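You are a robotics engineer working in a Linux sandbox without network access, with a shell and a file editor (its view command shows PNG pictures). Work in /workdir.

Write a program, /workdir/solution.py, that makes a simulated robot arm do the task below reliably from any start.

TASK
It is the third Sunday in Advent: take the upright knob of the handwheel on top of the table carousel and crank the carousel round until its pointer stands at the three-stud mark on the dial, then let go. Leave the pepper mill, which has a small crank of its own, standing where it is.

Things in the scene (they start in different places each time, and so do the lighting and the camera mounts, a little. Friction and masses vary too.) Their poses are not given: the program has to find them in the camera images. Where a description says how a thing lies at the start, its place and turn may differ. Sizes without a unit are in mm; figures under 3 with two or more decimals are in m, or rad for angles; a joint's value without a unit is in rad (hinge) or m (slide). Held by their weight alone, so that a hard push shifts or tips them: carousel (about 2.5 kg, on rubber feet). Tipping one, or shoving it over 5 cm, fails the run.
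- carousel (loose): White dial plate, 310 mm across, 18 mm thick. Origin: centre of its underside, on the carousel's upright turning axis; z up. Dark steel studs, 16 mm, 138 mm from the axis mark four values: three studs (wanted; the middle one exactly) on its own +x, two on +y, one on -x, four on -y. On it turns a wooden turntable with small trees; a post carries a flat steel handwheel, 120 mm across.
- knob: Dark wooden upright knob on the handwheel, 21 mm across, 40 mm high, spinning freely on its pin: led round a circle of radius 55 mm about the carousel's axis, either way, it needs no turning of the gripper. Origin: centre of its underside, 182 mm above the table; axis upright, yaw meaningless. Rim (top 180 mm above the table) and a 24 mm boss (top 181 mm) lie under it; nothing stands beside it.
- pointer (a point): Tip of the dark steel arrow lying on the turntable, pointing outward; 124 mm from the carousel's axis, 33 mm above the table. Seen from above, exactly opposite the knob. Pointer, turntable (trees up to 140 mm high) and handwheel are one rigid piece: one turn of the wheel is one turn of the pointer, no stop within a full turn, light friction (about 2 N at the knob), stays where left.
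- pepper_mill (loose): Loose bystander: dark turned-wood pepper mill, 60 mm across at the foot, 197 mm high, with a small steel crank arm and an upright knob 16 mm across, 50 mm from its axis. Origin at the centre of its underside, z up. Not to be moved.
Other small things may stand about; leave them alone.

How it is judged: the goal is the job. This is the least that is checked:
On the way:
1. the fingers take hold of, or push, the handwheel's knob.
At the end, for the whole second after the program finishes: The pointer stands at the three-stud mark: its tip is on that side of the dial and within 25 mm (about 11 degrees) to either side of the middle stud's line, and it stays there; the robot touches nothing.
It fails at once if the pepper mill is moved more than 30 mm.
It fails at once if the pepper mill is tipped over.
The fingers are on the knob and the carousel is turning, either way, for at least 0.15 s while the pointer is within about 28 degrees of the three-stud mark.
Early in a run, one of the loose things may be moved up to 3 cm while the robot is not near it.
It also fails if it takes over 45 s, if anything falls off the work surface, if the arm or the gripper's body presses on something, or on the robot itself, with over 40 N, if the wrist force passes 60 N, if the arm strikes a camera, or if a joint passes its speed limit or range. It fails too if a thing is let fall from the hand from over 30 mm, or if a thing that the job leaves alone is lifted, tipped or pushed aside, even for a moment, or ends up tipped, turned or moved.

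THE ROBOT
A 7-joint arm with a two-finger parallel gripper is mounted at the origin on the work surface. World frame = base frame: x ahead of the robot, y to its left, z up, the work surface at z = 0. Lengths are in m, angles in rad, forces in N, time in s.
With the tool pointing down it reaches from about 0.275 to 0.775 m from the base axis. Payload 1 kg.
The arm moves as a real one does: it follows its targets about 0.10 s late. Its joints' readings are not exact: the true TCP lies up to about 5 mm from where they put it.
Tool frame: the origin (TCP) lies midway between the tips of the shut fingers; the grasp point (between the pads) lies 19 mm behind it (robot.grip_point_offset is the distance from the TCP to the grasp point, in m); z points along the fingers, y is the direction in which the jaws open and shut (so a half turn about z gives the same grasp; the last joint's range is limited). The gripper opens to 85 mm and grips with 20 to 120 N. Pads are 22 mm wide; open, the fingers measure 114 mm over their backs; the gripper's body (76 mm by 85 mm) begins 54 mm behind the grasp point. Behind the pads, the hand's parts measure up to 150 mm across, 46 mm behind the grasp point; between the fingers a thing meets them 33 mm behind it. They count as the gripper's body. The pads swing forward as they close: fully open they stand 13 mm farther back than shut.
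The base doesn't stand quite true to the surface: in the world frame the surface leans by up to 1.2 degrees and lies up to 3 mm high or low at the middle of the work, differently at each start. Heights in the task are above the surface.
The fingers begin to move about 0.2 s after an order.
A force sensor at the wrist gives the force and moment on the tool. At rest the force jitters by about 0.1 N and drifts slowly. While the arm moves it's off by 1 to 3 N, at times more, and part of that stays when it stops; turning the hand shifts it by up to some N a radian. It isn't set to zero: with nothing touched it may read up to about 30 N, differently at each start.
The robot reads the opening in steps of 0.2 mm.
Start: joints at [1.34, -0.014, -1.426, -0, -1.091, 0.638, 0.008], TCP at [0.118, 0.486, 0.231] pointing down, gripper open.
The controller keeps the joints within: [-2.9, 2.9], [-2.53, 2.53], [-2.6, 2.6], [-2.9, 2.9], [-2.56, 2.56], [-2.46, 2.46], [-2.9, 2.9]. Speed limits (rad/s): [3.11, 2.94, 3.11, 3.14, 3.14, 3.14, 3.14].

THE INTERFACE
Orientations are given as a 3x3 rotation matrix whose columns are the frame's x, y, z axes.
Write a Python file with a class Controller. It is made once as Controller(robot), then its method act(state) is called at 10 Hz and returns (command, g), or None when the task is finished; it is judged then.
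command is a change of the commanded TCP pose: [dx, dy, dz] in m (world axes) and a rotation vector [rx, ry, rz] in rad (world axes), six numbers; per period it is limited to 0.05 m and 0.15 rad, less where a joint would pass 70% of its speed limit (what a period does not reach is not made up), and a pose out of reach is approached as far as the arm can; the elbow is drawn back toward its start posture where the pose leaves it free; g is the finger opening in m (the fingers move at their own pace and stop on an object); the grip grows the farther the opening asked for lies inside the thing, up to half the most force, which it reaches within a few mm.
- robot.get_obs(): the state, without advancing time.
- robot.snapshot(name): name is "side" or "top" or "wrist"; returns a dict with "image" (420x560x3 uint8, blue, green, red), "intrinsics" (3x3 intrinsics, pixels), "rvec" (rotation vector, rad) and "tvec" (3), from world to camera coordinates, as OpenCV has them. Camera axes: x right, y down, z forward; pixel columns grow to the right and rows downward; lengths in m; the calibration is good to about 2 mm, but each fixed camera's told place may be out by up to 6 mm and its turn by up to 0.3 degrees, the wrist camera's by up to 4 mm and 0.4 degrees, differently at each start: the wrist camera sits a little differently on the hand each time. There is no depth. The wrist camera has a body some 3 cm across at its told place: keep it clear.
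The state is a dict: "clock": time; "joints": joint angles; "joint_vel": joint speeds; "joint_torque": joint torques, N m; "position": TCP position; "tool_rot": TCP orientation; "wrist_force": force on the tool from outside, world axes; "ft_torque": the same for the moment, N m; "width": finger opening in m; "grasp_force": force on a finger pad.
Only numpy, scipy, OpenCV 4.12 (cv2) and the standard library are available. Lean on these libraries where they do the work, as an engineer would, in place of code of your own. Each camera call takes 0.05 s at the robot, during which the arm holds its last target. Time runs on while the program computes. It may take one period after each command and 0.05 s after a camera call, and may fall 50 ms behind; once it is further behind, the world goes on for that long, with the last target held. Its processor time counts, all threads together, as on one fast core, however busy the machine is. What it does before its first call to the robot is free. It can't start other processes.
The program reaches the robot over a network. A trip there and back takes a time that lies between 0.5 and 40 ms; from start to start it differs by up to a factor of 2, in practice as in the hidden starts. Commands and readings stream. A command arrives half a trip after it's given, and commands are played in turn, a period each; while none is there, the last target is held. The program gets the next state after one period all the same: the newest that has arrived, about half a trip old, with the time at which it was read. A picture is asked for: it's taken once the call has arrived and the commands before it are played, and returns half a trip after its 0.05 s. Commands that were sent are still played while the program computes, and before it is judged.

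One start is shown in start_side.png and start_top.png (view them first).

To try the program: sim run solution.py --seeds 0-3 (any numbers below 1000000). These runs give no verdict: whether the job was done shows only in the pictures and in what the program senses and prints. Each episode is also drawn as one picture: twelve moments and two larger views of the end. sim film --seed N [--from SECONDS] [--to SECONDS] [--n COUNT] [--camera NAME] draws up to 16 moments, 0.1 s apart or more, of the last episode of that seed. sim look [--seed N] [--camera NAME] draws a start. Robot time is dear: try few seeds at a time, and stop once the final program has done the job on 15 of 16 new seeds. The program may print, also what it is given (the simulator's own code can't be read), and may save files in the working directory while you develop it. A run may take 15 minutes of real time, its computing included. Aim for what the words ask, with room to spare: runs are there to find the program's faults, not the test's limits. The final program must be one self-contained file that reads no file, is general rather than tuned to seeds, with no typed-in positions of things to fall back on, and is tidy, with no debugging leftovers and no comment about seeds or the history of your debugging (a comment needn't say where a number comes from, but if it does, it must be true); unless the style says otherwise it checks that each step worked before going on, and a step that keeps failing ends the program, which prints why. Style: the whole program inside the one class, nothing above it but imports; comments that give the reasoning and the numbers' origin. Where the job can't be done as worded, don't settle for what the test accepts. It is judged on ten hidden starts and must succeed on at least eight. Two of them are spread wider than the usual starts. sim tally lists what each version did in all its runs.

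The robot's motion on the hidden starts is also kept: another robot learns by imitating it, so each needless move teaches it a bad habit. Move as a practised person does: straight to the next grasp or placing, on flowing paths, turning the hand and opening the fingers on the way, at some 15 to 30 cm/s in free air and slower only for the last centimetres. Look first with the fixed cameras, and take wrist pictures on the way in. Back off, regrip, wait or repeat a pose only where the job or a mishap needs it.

View /workdir/start_side.png

View /workdir/start_top.png

```bash
cd /workdir; ls -la; sim --help; sim run --help; sim look --help; sim film --help; python3 -V; nproc
```

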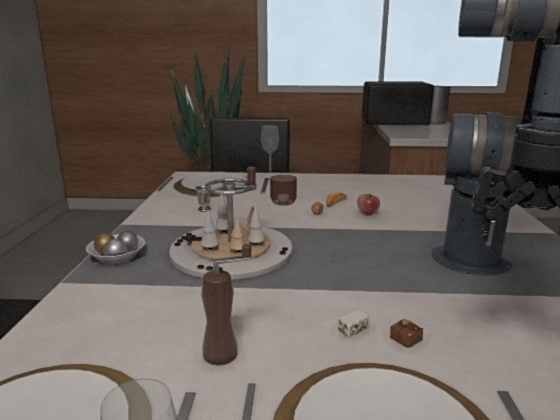

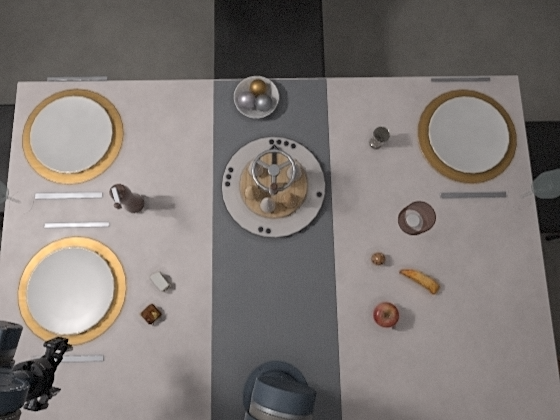

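```text
total 612
drwxr-xr-x  3 agent agent   4096 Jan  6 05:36 .
drwxr-xr-x 23 root  root    4096 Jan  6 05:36 ..
drwxr-xr-x  2 agent agent   4096 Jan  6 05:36 pics
-rw-r--r--  1 agent agent 295250 Jan  1  1970 start_side.png
-rw-r--r--  1 agent agent 312362 Jan  1  1970 start_top.png
usage: sim [-h] {run,look,film,tally} ...

positional arguments:
  {run,look,film,tally}

options:
  -h, --help            show this help message and exit
usage: sim run [-h] [--seeds SEEDS] [--film] program

positional arguments:
  program

options:
  -h, --help     show this help message and exit
  --seeds SEEDS
  --film
usage: sim look [-h] [--seed SEED] [--camera CAMERA]

options:
  -h, --help       show this help message and exit
  --seed SEED
  --camera CAMERA
usage: sim film [-h] [--seed SEED] [--from START] [--to STOP] [--n N]
                [--camera CAMERA]

options:
  -h, --help       show this help message and exit
  --seed SEED
  --from START
  --to STOP
  --n N
  --camera CAMERA
Python 3.13.15
4
```

```bash
cd /workdir; mkdir -p data; cat > probe.py <<'E'
import numpy as np, pickle, time, os
class Controller:
    def __init__(s, robot):
        s.r=robot
    def act(s, st):
        d={n:s.r.snapshot(n) for n in ("top","side","wrist")}
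        d['st']=st
        pickle.dump(d,open('/workdir/data/p_%d.pkl'%time.time_ns(),'wb'))
        print(st, s.r.grip_point_offset, [a for a in dir(s.r) if a[0]!='_'])
        for n in ("top","side","wrist"): print(n,{k:v for k,v in d[n].items() if k!='image'})
        return None
E
time sim run probe.py --seeds 0-1; ls data pics; sim tally
```

```text
seed 0: ran (1.45 s)
  peaks (forces smoothed over 0.04 s; joint_speed as a share of its limit): {'wrist_N': 0.07, 'joint_speed': 0.0}
  printed:
    {'clock': 0.0, 'joints': array([ 1.33957376e+00, -1.37544716e-02, -1.42671323e+00,  6.72662900e-05,
           -1.09149083e+00,  6.38325381e-01,  7.65107782e-03]), 'joint_vel': array([-2.41684142e-03, -1.02323440e-03, -1.64036979e-03,  7.72262250e-05,
            1.05247774e-03,  3.73741871e-03,  4.02511332e-04]), 'joint_torque': array([-5.21215061e-02, -3.61426283e+01,  3.65511000e+01, -1.09382640e+00,
            1.88178528e+00,  3.01333076e-02,  4.24074129e-03]), 'position': array([0.11818334, 0.48552523, 0.23071415]), 'tool_rot': array([[ 2.36597899e-01,  9.71607597e-01, -3.35597883e-04],
           [ 9.71606935e-01, -2.36598130e-01, -1.13562678e-03],
           [-1.18278544e-03, -5.73823200e-05, -9.99999299e-01]]), 'wrist_force': array([  4.63014914,   9.02313497, -15.12165988]), 'ft_torque': array([ 0.23312151, -0.28689696, -0.10276752]), 'grasp_force': 0.0, 'width': 0.085332} 0.0187 ['MotionError', 'get_obs', 'grip_point_offset', 'snapshot']
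    top {'intrinsics': array([[438.53717671,   0.        , 276.66773395],
           [  0.        , 438.53717671, 214.0051828 ],
           [  0.        ,   0.        ,   1.        ]]), 'rvec': array([ 2.07966037, -2.13660588,  0.20641085]), 'tvec': array([-0.00256271,  0.52135284,  1.17679534])}
    side {'intrinsics': array([[466.39748047,   0.        , 275.69159701],
           [  0.        , 466.39748047, 209.37269515],
           [  0.        ,   0.        ,   1.        ]]), 'rvec': array([ 0.12258957, -2.52683919,  1.80563081]), 'tvec': array([0.50257455, 0.14674074, 1.13850862])}
    wrist {'intrinsics': array([[429.76117488,   0.        , 280.97021242],
           [  0.        , 429.76117488, 207.58968673],
           [  0.        ,   0.        ,   1.        ]]), 'rvec': array([-2.85776353,  0.3433732 ,  0.04539598]), 'tvec': array([0.00561074, 0.44812334, 0.50873374])}
seed 1: ran (1.46 s)
  peaks (forces smoothed over 0.04 s; joint_speed as a share of its limit): {'wrist_N': 0.04, 'joint_speed': 0.0}
  printed:
    {'clock': 0.0, 'joints': array([ 1.33961357e+00, -1.37318147e-02, -1.42676831e+00,  3.76618530e-05,
           -1.09148365e+00,  6.38416611e-01,  7.58633041e-03]), 'joint_vel': array([-1.89228970e-03, -9.30551768e-05,  2.14633864e-03,  1.37599495e-03,
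            1.54233942e-03,  2.32123406e-03,  9.55342952e-04]), 'joint_torque': array([-4.90613642e-01, -2.83630629e+01,  2.89653782e+01, -1.37635104e+00,
            1.95762393e+00,  1.27414181e-03,  4.11970431e-03]), 'position': array([0.11816568, 0.48548211, 0.23067601]), 'tool_rot': array([[ 2.36500809e-01,  9.71631231e-01, -3.44170820e-04],
           [ 9.71630362e-01, -2.36501058e-01, -1.29982843e-03],
           [-1.34435066e-03, -2.69963434e-05, -9.99999096e-01]]), 'wrist_force': array([ 1.37794908, -8.51361589, -3.89693932]), 'ft_torque': array([-0.09444268,  0.01380142, -0.0888051 ]), 'grasp_force': 0.0, 'width': 0.085332} 0.0187 ['MotionError', 'get_obs', 'grip_point_offset', 'snapshot']
    top {'intrinsics': array([[438.53717671,   0.        , 276.66773395],
           [  0.        , 438.53717671, 214.0051828 ],
           [  0.        ,   0.        ,   1.        ]]), 'rvec': array([ 2.07281623, -2.160253  ,  0.20605681]), 'tvec': array([0.0188757 , 0.51658906, 1.20341961])}
    side {'intrinsics': array([[466.39748047,   0.        , 275.69159701],
           [  0.        , 466.39748047, 209.37269515],
           [  0.        ,   0.        ,   1.        ]]), 'rvec': array([ 0.0791744 , -2.51957899,  1.80345708]), 'tvec': array([0.50459637, 0.12979599, 1.16208343])}
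    wrist {'intrinsics': array([[429.76117488,   0.        , 280.97021242],
           [  0.        , 429.76117488, 207.58968673],
           [  0.        ,   0.        ,   1.        ]]), 'rvec': array([-2.85775733,  0.34336139,  0.04540017]), 'tvec': array([0.00561043, 0.44811598, 0.50873439])}
2 run
data:
p_1799213823172668323.pkl
p_1799213823196700651.pkl

pics:
version 1, probe.py: 2 runs, on seeds 0-1; peak wrist force 0 N, highest fall 0 mm, largest shift of a thing to be left alone 0 mm
The program as it stands hasn't run.

real	0m4.226s
user	0m0.033s
sys	0m0.003s
```

```bash
cd /workdir; sed -i '/print/d' probe.py; sim run probe.py --seeds 2-15 | grep -v peaks; ls pics; cat > load.py <<'E'
import pickle,glob,numpy as np,cv2
D=[pickle.load(open(f,'rb')) for f in sorted(glob.glob('/workdir/data/p_*.pkl'))]
E
python3 -c "
from load import *
for n in ('top','side'):
  for k in range(2):
    cv2.imwrite(f'm_{n}{k}.png',np.vstack([np.hstack([D[k*8+i*3+j][n]['image'] if i*3+j<8 else D[k]['wrist']['image'] for j in range(3)]) for i in range(3)]))
for d in D[:4]:
  for n in ('top','side','wrist'):
    R=cv2.Rodrigues(d[n]['rvec'])[0]; c=-R.T@d[n]['tvec']; print(n,c,R[2])
  T=d['st']['tool_rot']; print(T.T@(c-d['st']['position']), T.T@R.T)
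"
```

View /workdir/m_top0.png

View /workdir/m_top1.png

View /workdir/m_side0.png

```text
seed 2: ran (1.46 s)
seed 3: ran (1.46 s)
seed 4: ran (1.46 s)
seed 5: ran (1.46 s)
seed 6: ran (1.46 s)
seed 7: ran (1.46 s)
seed 8: ran (1.46 s)
seed 9: ran (1.46 s)
seed 10: ran (1.46 s)
seed 11: ran (1.46 s)
seed 12: ran (1.46 s)
seed 13: ran (1.45 s)
seed 14: ran (1.45 s)
seed 15: ran (1.46 s)
14 run
top [ 0.26958833 -0.02619786  1.25829187] [ 0.20438423  0.00776541 -0.97885994]
side [0.42412164 1.06836818 0.49902522] [ 0.07304347 -0.94301483 -0.32463469]
wrist [0.1284441  0.55089741 0.37372475] [-0.06177339 -0.25431206 -0.96514736]
[ 0.06577458 -0.00550571 -0.14308819] [[-2.69314408e-04 -9.65456200e-01 -2.60565256e-01]
 [ 9.99999923e-01 -3.34453087e-04  2.05650670e-04]
 [-2.85693569e-04 -2.60565180e-01  9.65456216e-01]]
top [ 2.71954223e-01 -5.33631355e-04  1.28120252e+00] [ 0.19529329 -0.00154548 -0.98074367]
side [0.43143903 1.08907256 0.49968362] [ 0.06390571 -0.9444735  -0.3223133 ]
wrist [0.12844056 0.55089409 0.37372291] [-0.06177617 -0.25431913 -0.96514532]
[ 0.06579398 -0.00549047 -0.14313533] [[-3.61995236e-04 -9.65496222e-01 -2.60416809e-01]
 [ 9.99999903e-01 -4.15158526e-04  1.49140865e-04]
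 [-2.52109200e-04 -2.60416730e-01  9.65496278e-01]]
top [ 0.25070784 -0.00882701  1.27596078] [ 0.19802604  0.0156422  -0.98007194]
side [0.3938562  1.09491583 0.48707411] [ 0.08031967 -0.95230496 -0.29438753]
wrist [0.12845212 0.55089525 0.3737248 ] [-0.06177107 -0.25431258 -0.96514737]
[ 0.06578165 -0.00547894 -0.14313203] [[-3.46001951e-04 -9.65482003e-01 -2.60469541e-01]
 [ 9.99999901e-01 -4.06494507e-04  1.78374842e-04]
 [-2.78097138e-04 -2.60469454e-01  9.65482049e-01]]
top [ 0.26299654 -0.0124626   1.26643512] [ 0.19975121 -0.00199791 -0.97984461]
side [0.40568285 1.07716472 0.52166988] [ 0.07899784 -0.94252855 -0.32465254]
wrist [0.12844692 0.55089855 0.37372083] [-0.06177471 -0.254316   -0.96514624]
[ 0.06578398 -0.00548532 -0.14310807] [[-4.21866653e-04 -9.65467227e-01 -2.60524195e-01]
 [ 9.99999885e-01 -4.66911234e-04  1.11010380e-04]
 [-2.28818557e-04 -2.60524118e-01  9.65467313e-01]]
```

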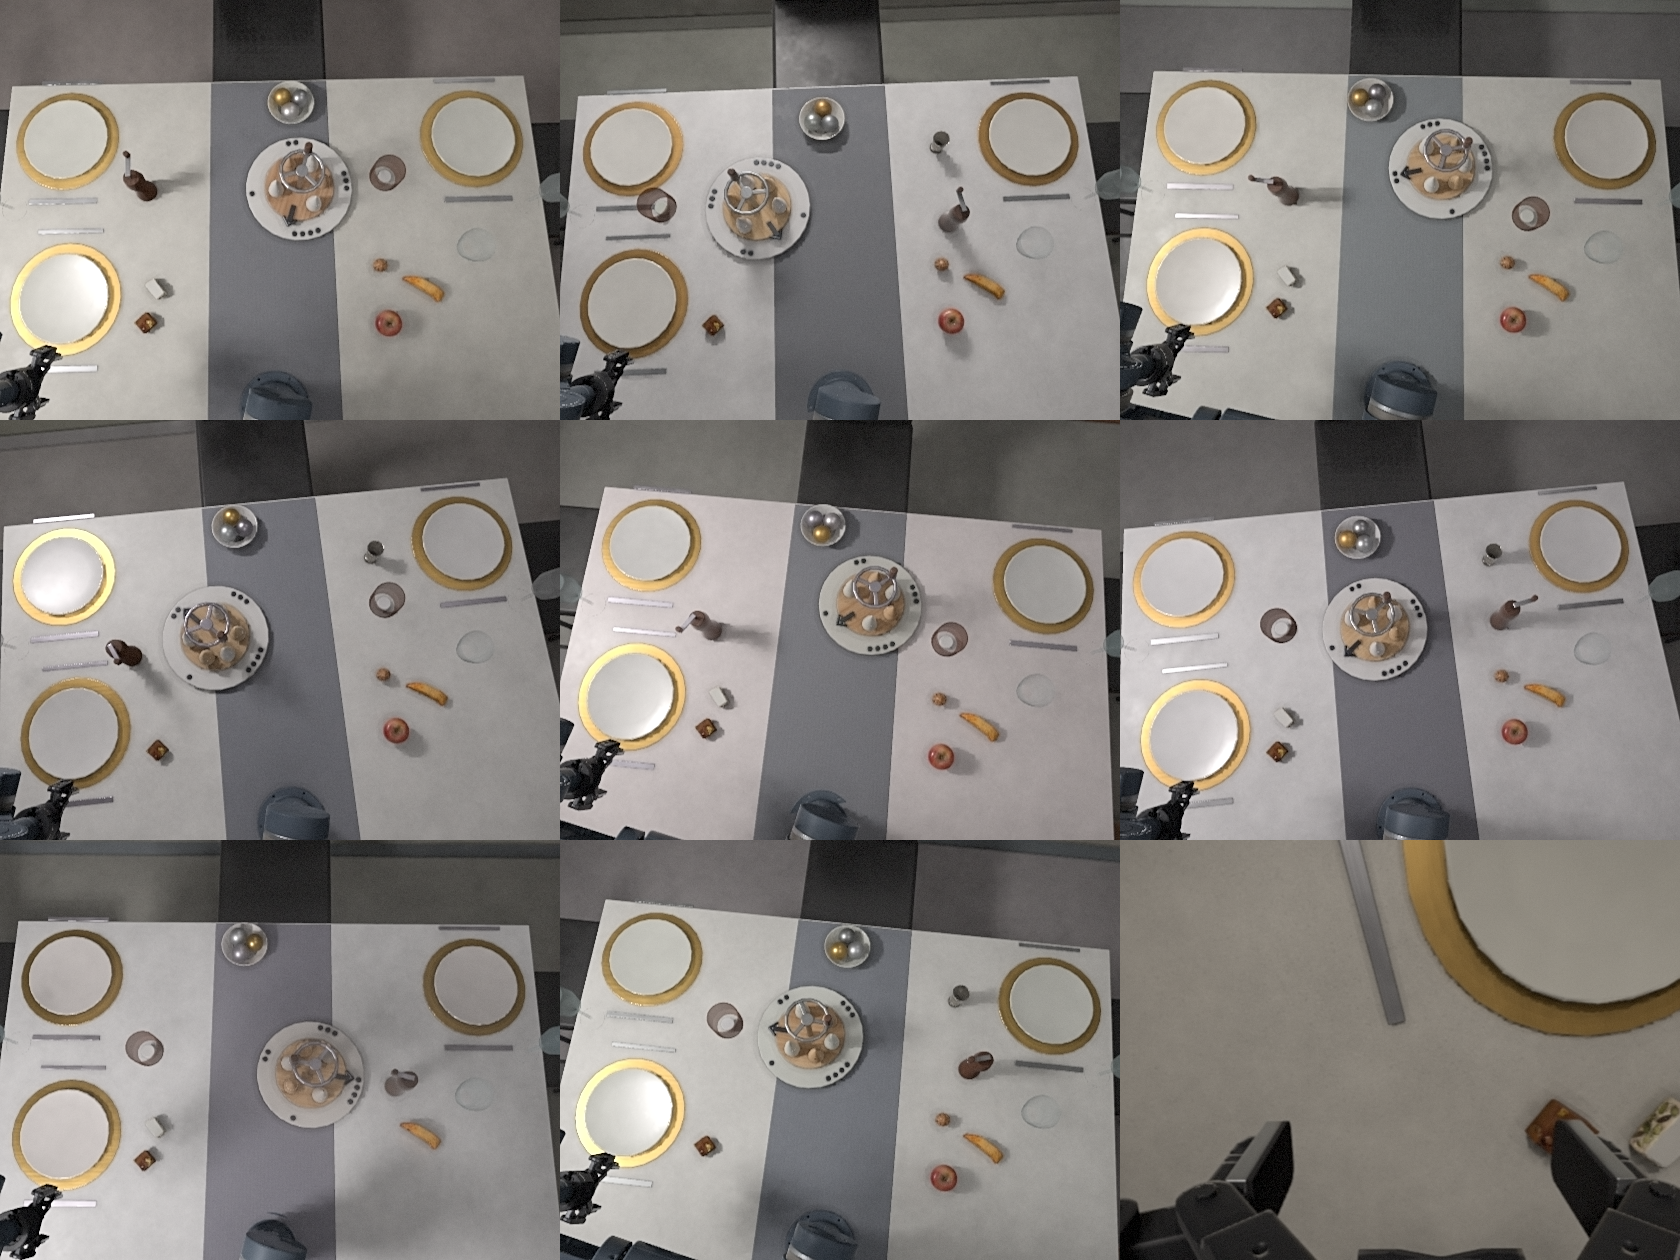

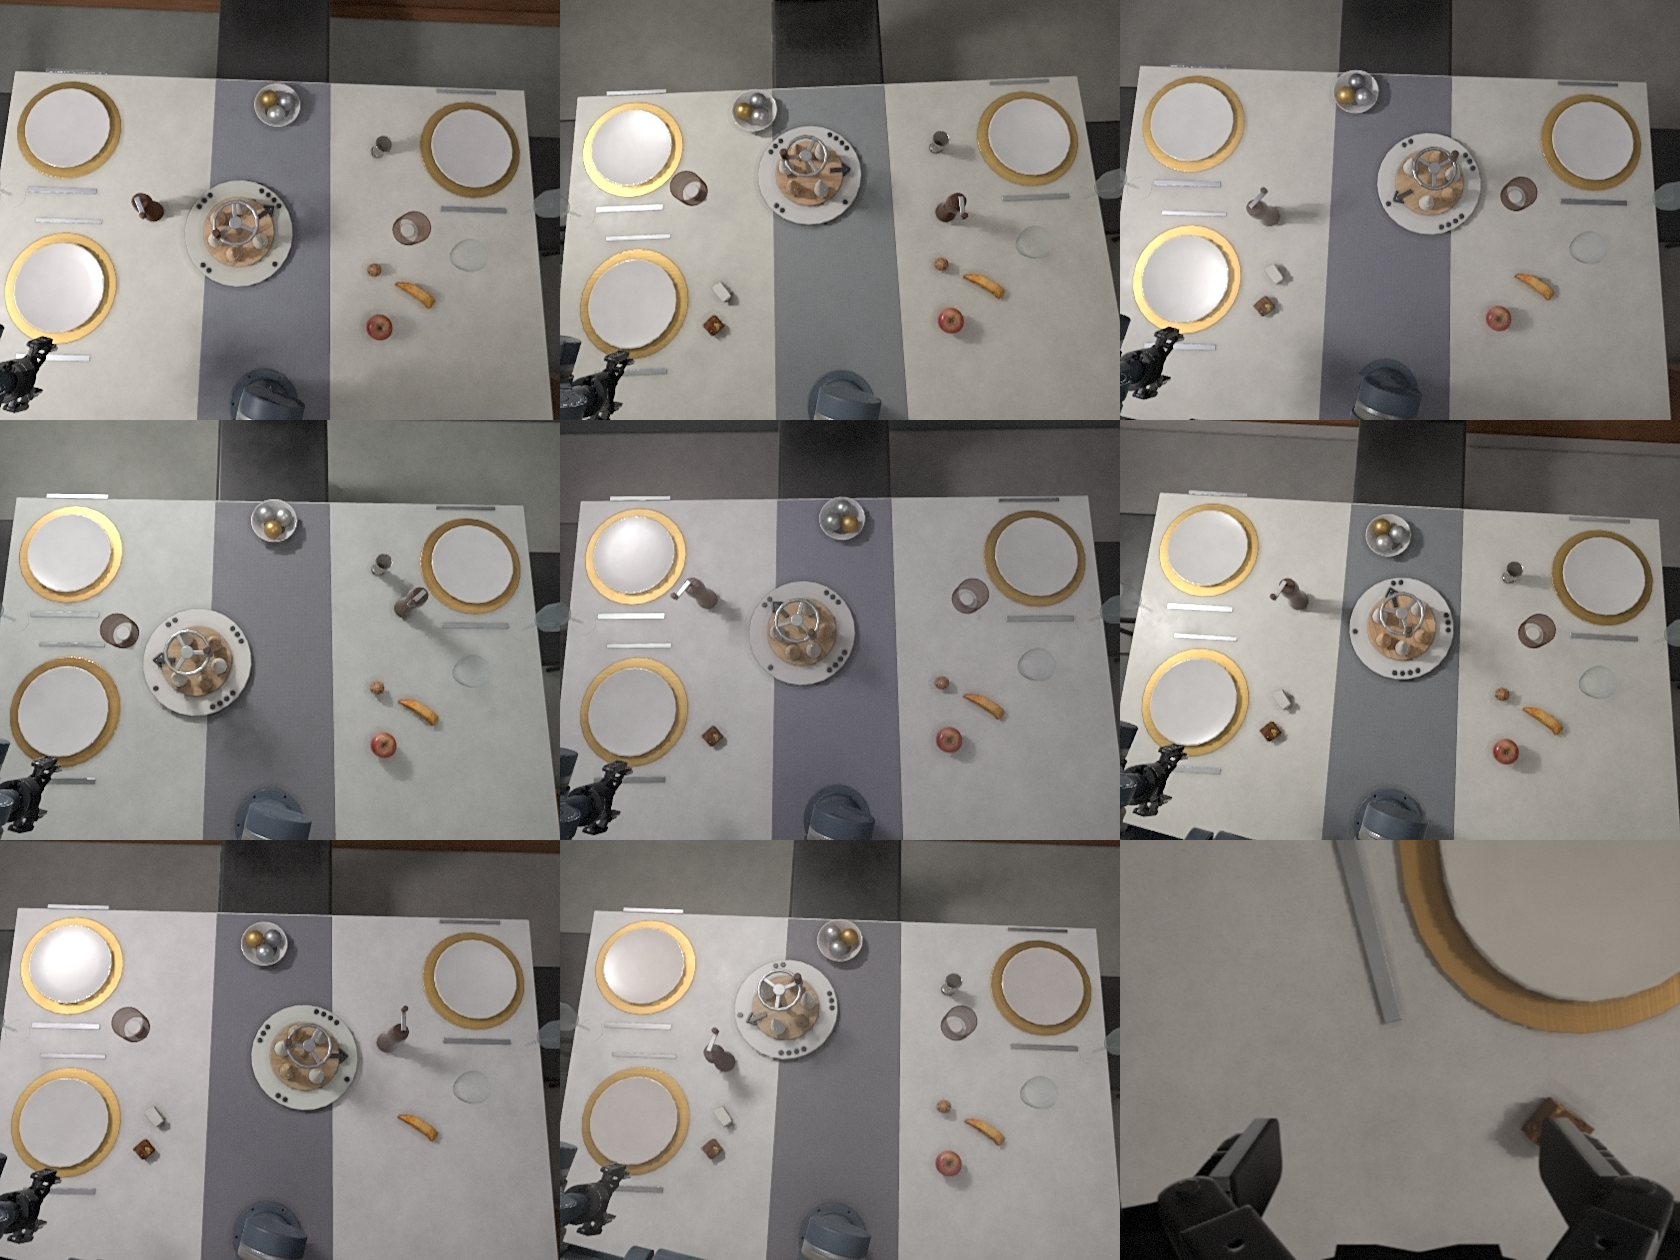

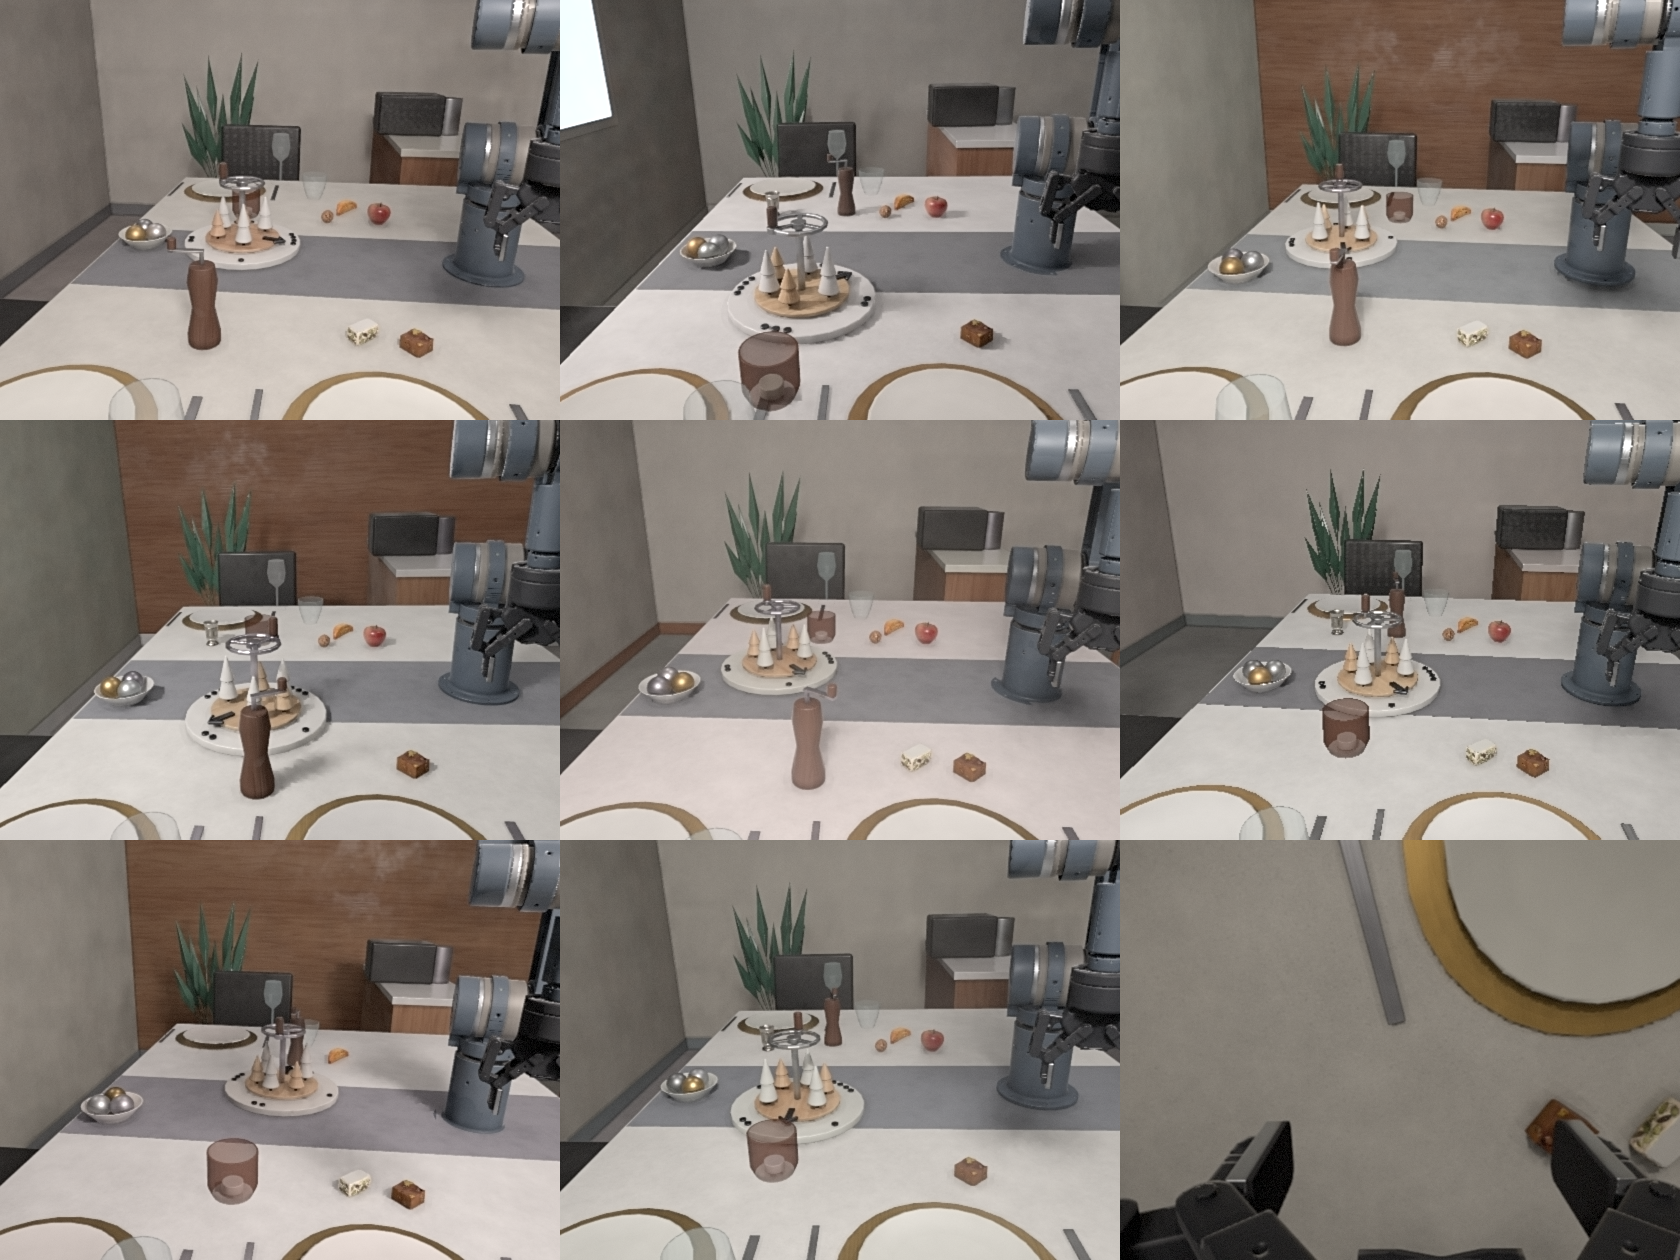

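```bash
cd /workdir; python3 -c "
from load import *
C=[(298,189),(198,208),(323,168),(215,218),(312,186),(254,209),(311,234),(251,196),(239,233),(250,175),(310,184),(198,242),(242,213),(282,209),(304,216),(226,171)]
t=[cv2.resize(d['top']['image'][y-65:y+65,x-65:x+65],None,fx=3.4,fy=3.4,interpolation=cv2.INTER_CUBIC) for d,(x,y) in zip(D,C)]
cv2.imwrite('z.png',np.vstack([np.hstack(t[i*4:i*4+4]) for i in range(4)]))
"
```

View /workdir/z.png

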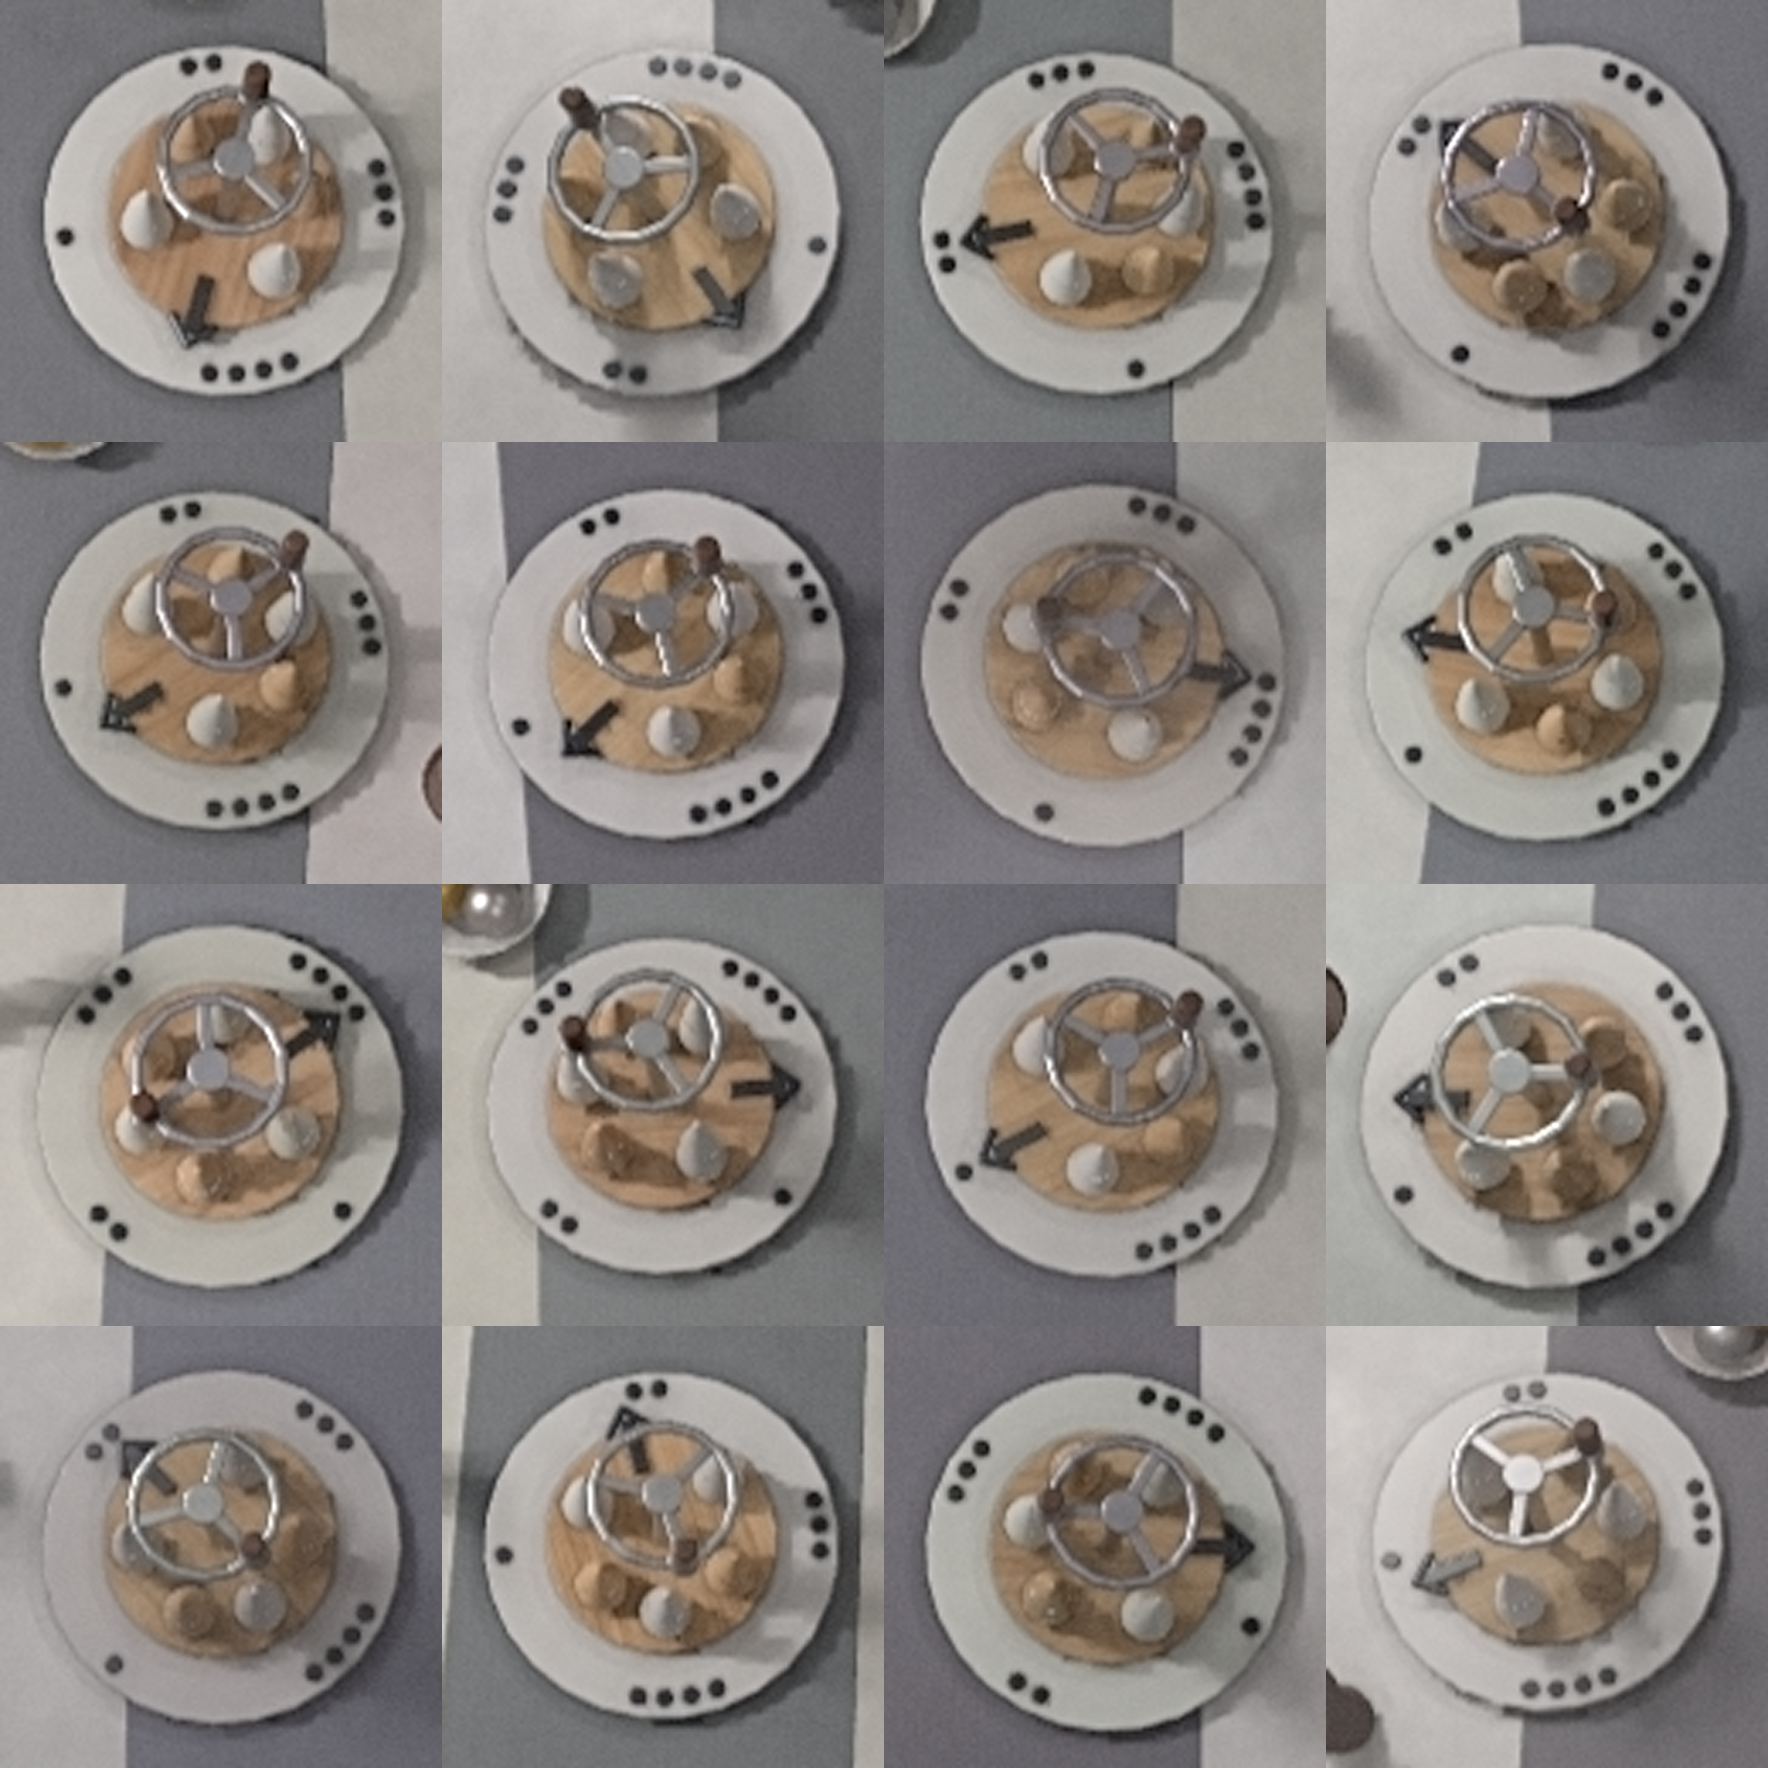

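```bash
cd /workdir; cat > pv.py <<'E'
from load import *
import time
from scipy.optimize import least_squares
from scipy import ndimage
def P(s):
    return s['intrinsics']@np.c_[cv2.Rodrigues(s['rvec'])[0],s['tvec']]
def rect(s,c,half,res,z):
    n=int(2*half/res)+1
    H=P(s)@np.array([[res,0,c[0]-half],[0,res,c[1]-half],[0,0,z],[0,0,1]])
    return cv2.warpPerspective(s['image'],H,(n,n),flags=cv2.INTER_LINEAR|cv2.WARP_INVERSE_MAP)
def model(p=0.023/0.138):
    return 0.138*np.exp(1j*np.array([k*np.pi/2+(i-(n-1)/2)*p for k,n in enumerate((3,2,1,4)) for i in range(n)]))
def find(s,c,half,res=0.0025,z=0.022):
    g=np.log(cv2.cvtColor(rect(s,c,half,res,z),cv2.COLOR_BGR2GRAY).astype(np.float32)+10)
    k=int(0.022/res)|1
    bh=cv2.morphologyEx(g,cv2.MORPH_BLACKHAT,cv2.getStructuringElement(cv2.MORPH_ELLIPSE,(k,k)))
    r=cv2.GaussianBlur(bh,(0,0),0.004/res)-cv2.GaussianBlur(bh,(0,0),0.008/res)
    v,u=np.nonzero((r==cv2.dilate(r,np.ones((5,5))))&(r>0.05))
    o=np.argsort(-r[v,u])[:150]; u,v=u[o],v[o]
    du=(r[v,u+1]-r[v,u-1])/(2*(2*r[v,u]-r[v,u+1]-r[v,u-1])) if 0 else 0
    b=(u+1j*v)*res+c[0]-half+1j*(c[1]-half)
    M=model()
    i,j=np.triu_indices(len(b),1); d=b[j]-b[i]; ok=(abs(d)>0.15)&(abs(d)<0.285); i,d=i[ok],d[ok]
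    A=np.array([(a,e) for a in (1,3,5,7) for e in (1,3,5,7) if a!=e]); m=M[A[:,1]]-M[A[:,0]]
    h,k=np.nonzero(abs(abs(d)[:,None]-abs(m))<0.005)
    rot=d[h]/m[k]; rot/=abs(rot); cen=b[i[h]]+d[h]/2-rot*(M[A[k,0]]+m[k]/2)
    q=(cen[:,None]+rot[:,None]*M-(c[0]-half+1j*(c[1]-half)))/res
    sc=np.minimum(ndimage.map_coordinates(r,[q.imag,q.real],order=1),0.12).sum(1)/0.12
    w=sc.argmax()
    other=sc[(abs(cen-cen[w])>0.02)|(abs(np.angle(rot/rot[w]))>0.3)].max()
    pts=cen[w]+rot[w]*M
    # refine
    out=[]
    for p in pts:
        j=abs(b-p).argmin(); uu,vv=u[j],v[j]
        du=(r[vv,uu+1]-r[vv,uu-1])/(2*(2*r[vv,uu]-r[vv,uu+1]-r[vv,uu-1]))
        dv=(r[vv+1,uu]-r[vv-1,uu])/(2*(2*r[vv,uu]-r[vv+1,uu]-r[vv-1,uu]))
        out.append(b[j]+res*(du+1j*dv))
    out=np.array(out)
    f=least_squares(lambda x:(x[0]+1j*x[1]+x[2]*np.exp(1j*x[3])*model(x[4])-out).view(float),[cen[w].real,cen[w].imag,1,np.angle(rot[w]),.166])
    return f.x,np.sqrt(np.mean(f.fun**2))*1000,sc[w],other,len(b),len(sc),r[v,u][[abs(b-p).argmin() for p in pts]].min()
if __name__=='__main__':
  np.set_printoptions(precision=4,suppress=True)
  T=[]
  for d in D:
    t=time.time(); o=find(d['top'],(0.55,0),0.5); print(o[0],np.array(o[1:]),round(time.time()-t,3))
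E
python3 pv.py
```

```text
[ 0.6072 -0.0831  1.0009 -1.4549  0.1652] [   0.2572   10.        6.7636  149.     1404.        0.4092] 0.011
[0.5543 0.2303 0.9916 1.3416 0.1661] [   0.5533   10.        6.7591  137.     1432.        0.2186] 0.006
[ 0.6507 -0.116   1.0026  0.2446  0.1663] [   0.4034   10.        6.8035  150.     1340.        0.3602] 0.006
[ 0.5307  0.1633  0.9977 -0.6484  0.1654] [   0.2187   10.        6.7348  150.     1436.        0.3314] 0.008
[ 0.6324 -0.0831  0.9912 -1.2604  0.167 ] [   0.1921   10.        6.767   143.     1368.        0.3778] 0.007
[ 0.5569  0.0446  1.0041 -1.2283  0.1663] [   0.3077   10.        6.7415  150.     1600.        0.4793] 0.007
[ 0.4765 -0.1141  0.9994 -0.3736  0.1656] [  0.2685  10.       6.7936 114.     636.       0.2775] 0.008
[ 0.5755  0.0942  1.003  -0.8247  0.1658] [   0.4343   10.        6.767   150.     1472.        0.4202] 0.006
[0.4683 0.0808 0.9991 0.8639 0.1649] [   0.167    10.        6.657   148.     1332.        0.4339] 0.007
[0.6646 0.0667 0.9929 0.8319 0.1653] [   0.4244   10.        7.0705  150.     1596.        0.4165] 0.008
[ 0.6005 -0.1108  0.9926 -1.0542  0.1662] [   0.3247   10.        6.7336  125.     1020.        0.336 ] 0.007
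[ 0.4415  0.2154  0.9952 -0.9639  0.1669] [   0.2747   10.        6.6947  137.     1044.        0.3321] 0.006
[ 0.5335  0.1022  1.     -0.716   0.1664] [  0.2162  10.       6.8162 129.     812.       0.2124] 0.006
[ 0.5443 -0.0047  0.9976 -1.4117  0.1657] [   0.307    10.        8.1726  150.     1372.        0.416 ] 0.007
[ 0.4992 -0.0921  1.0019  1.0838  0.1662] [   0.2184   10.        6.6002  141.     1320.        0.4213] 0.008
[ 0.6466  0.1686  0.9966 -1.3663  0.1677] [   0.2481   10.        6.7865  132.     1536.        0.1591] 0.007
```

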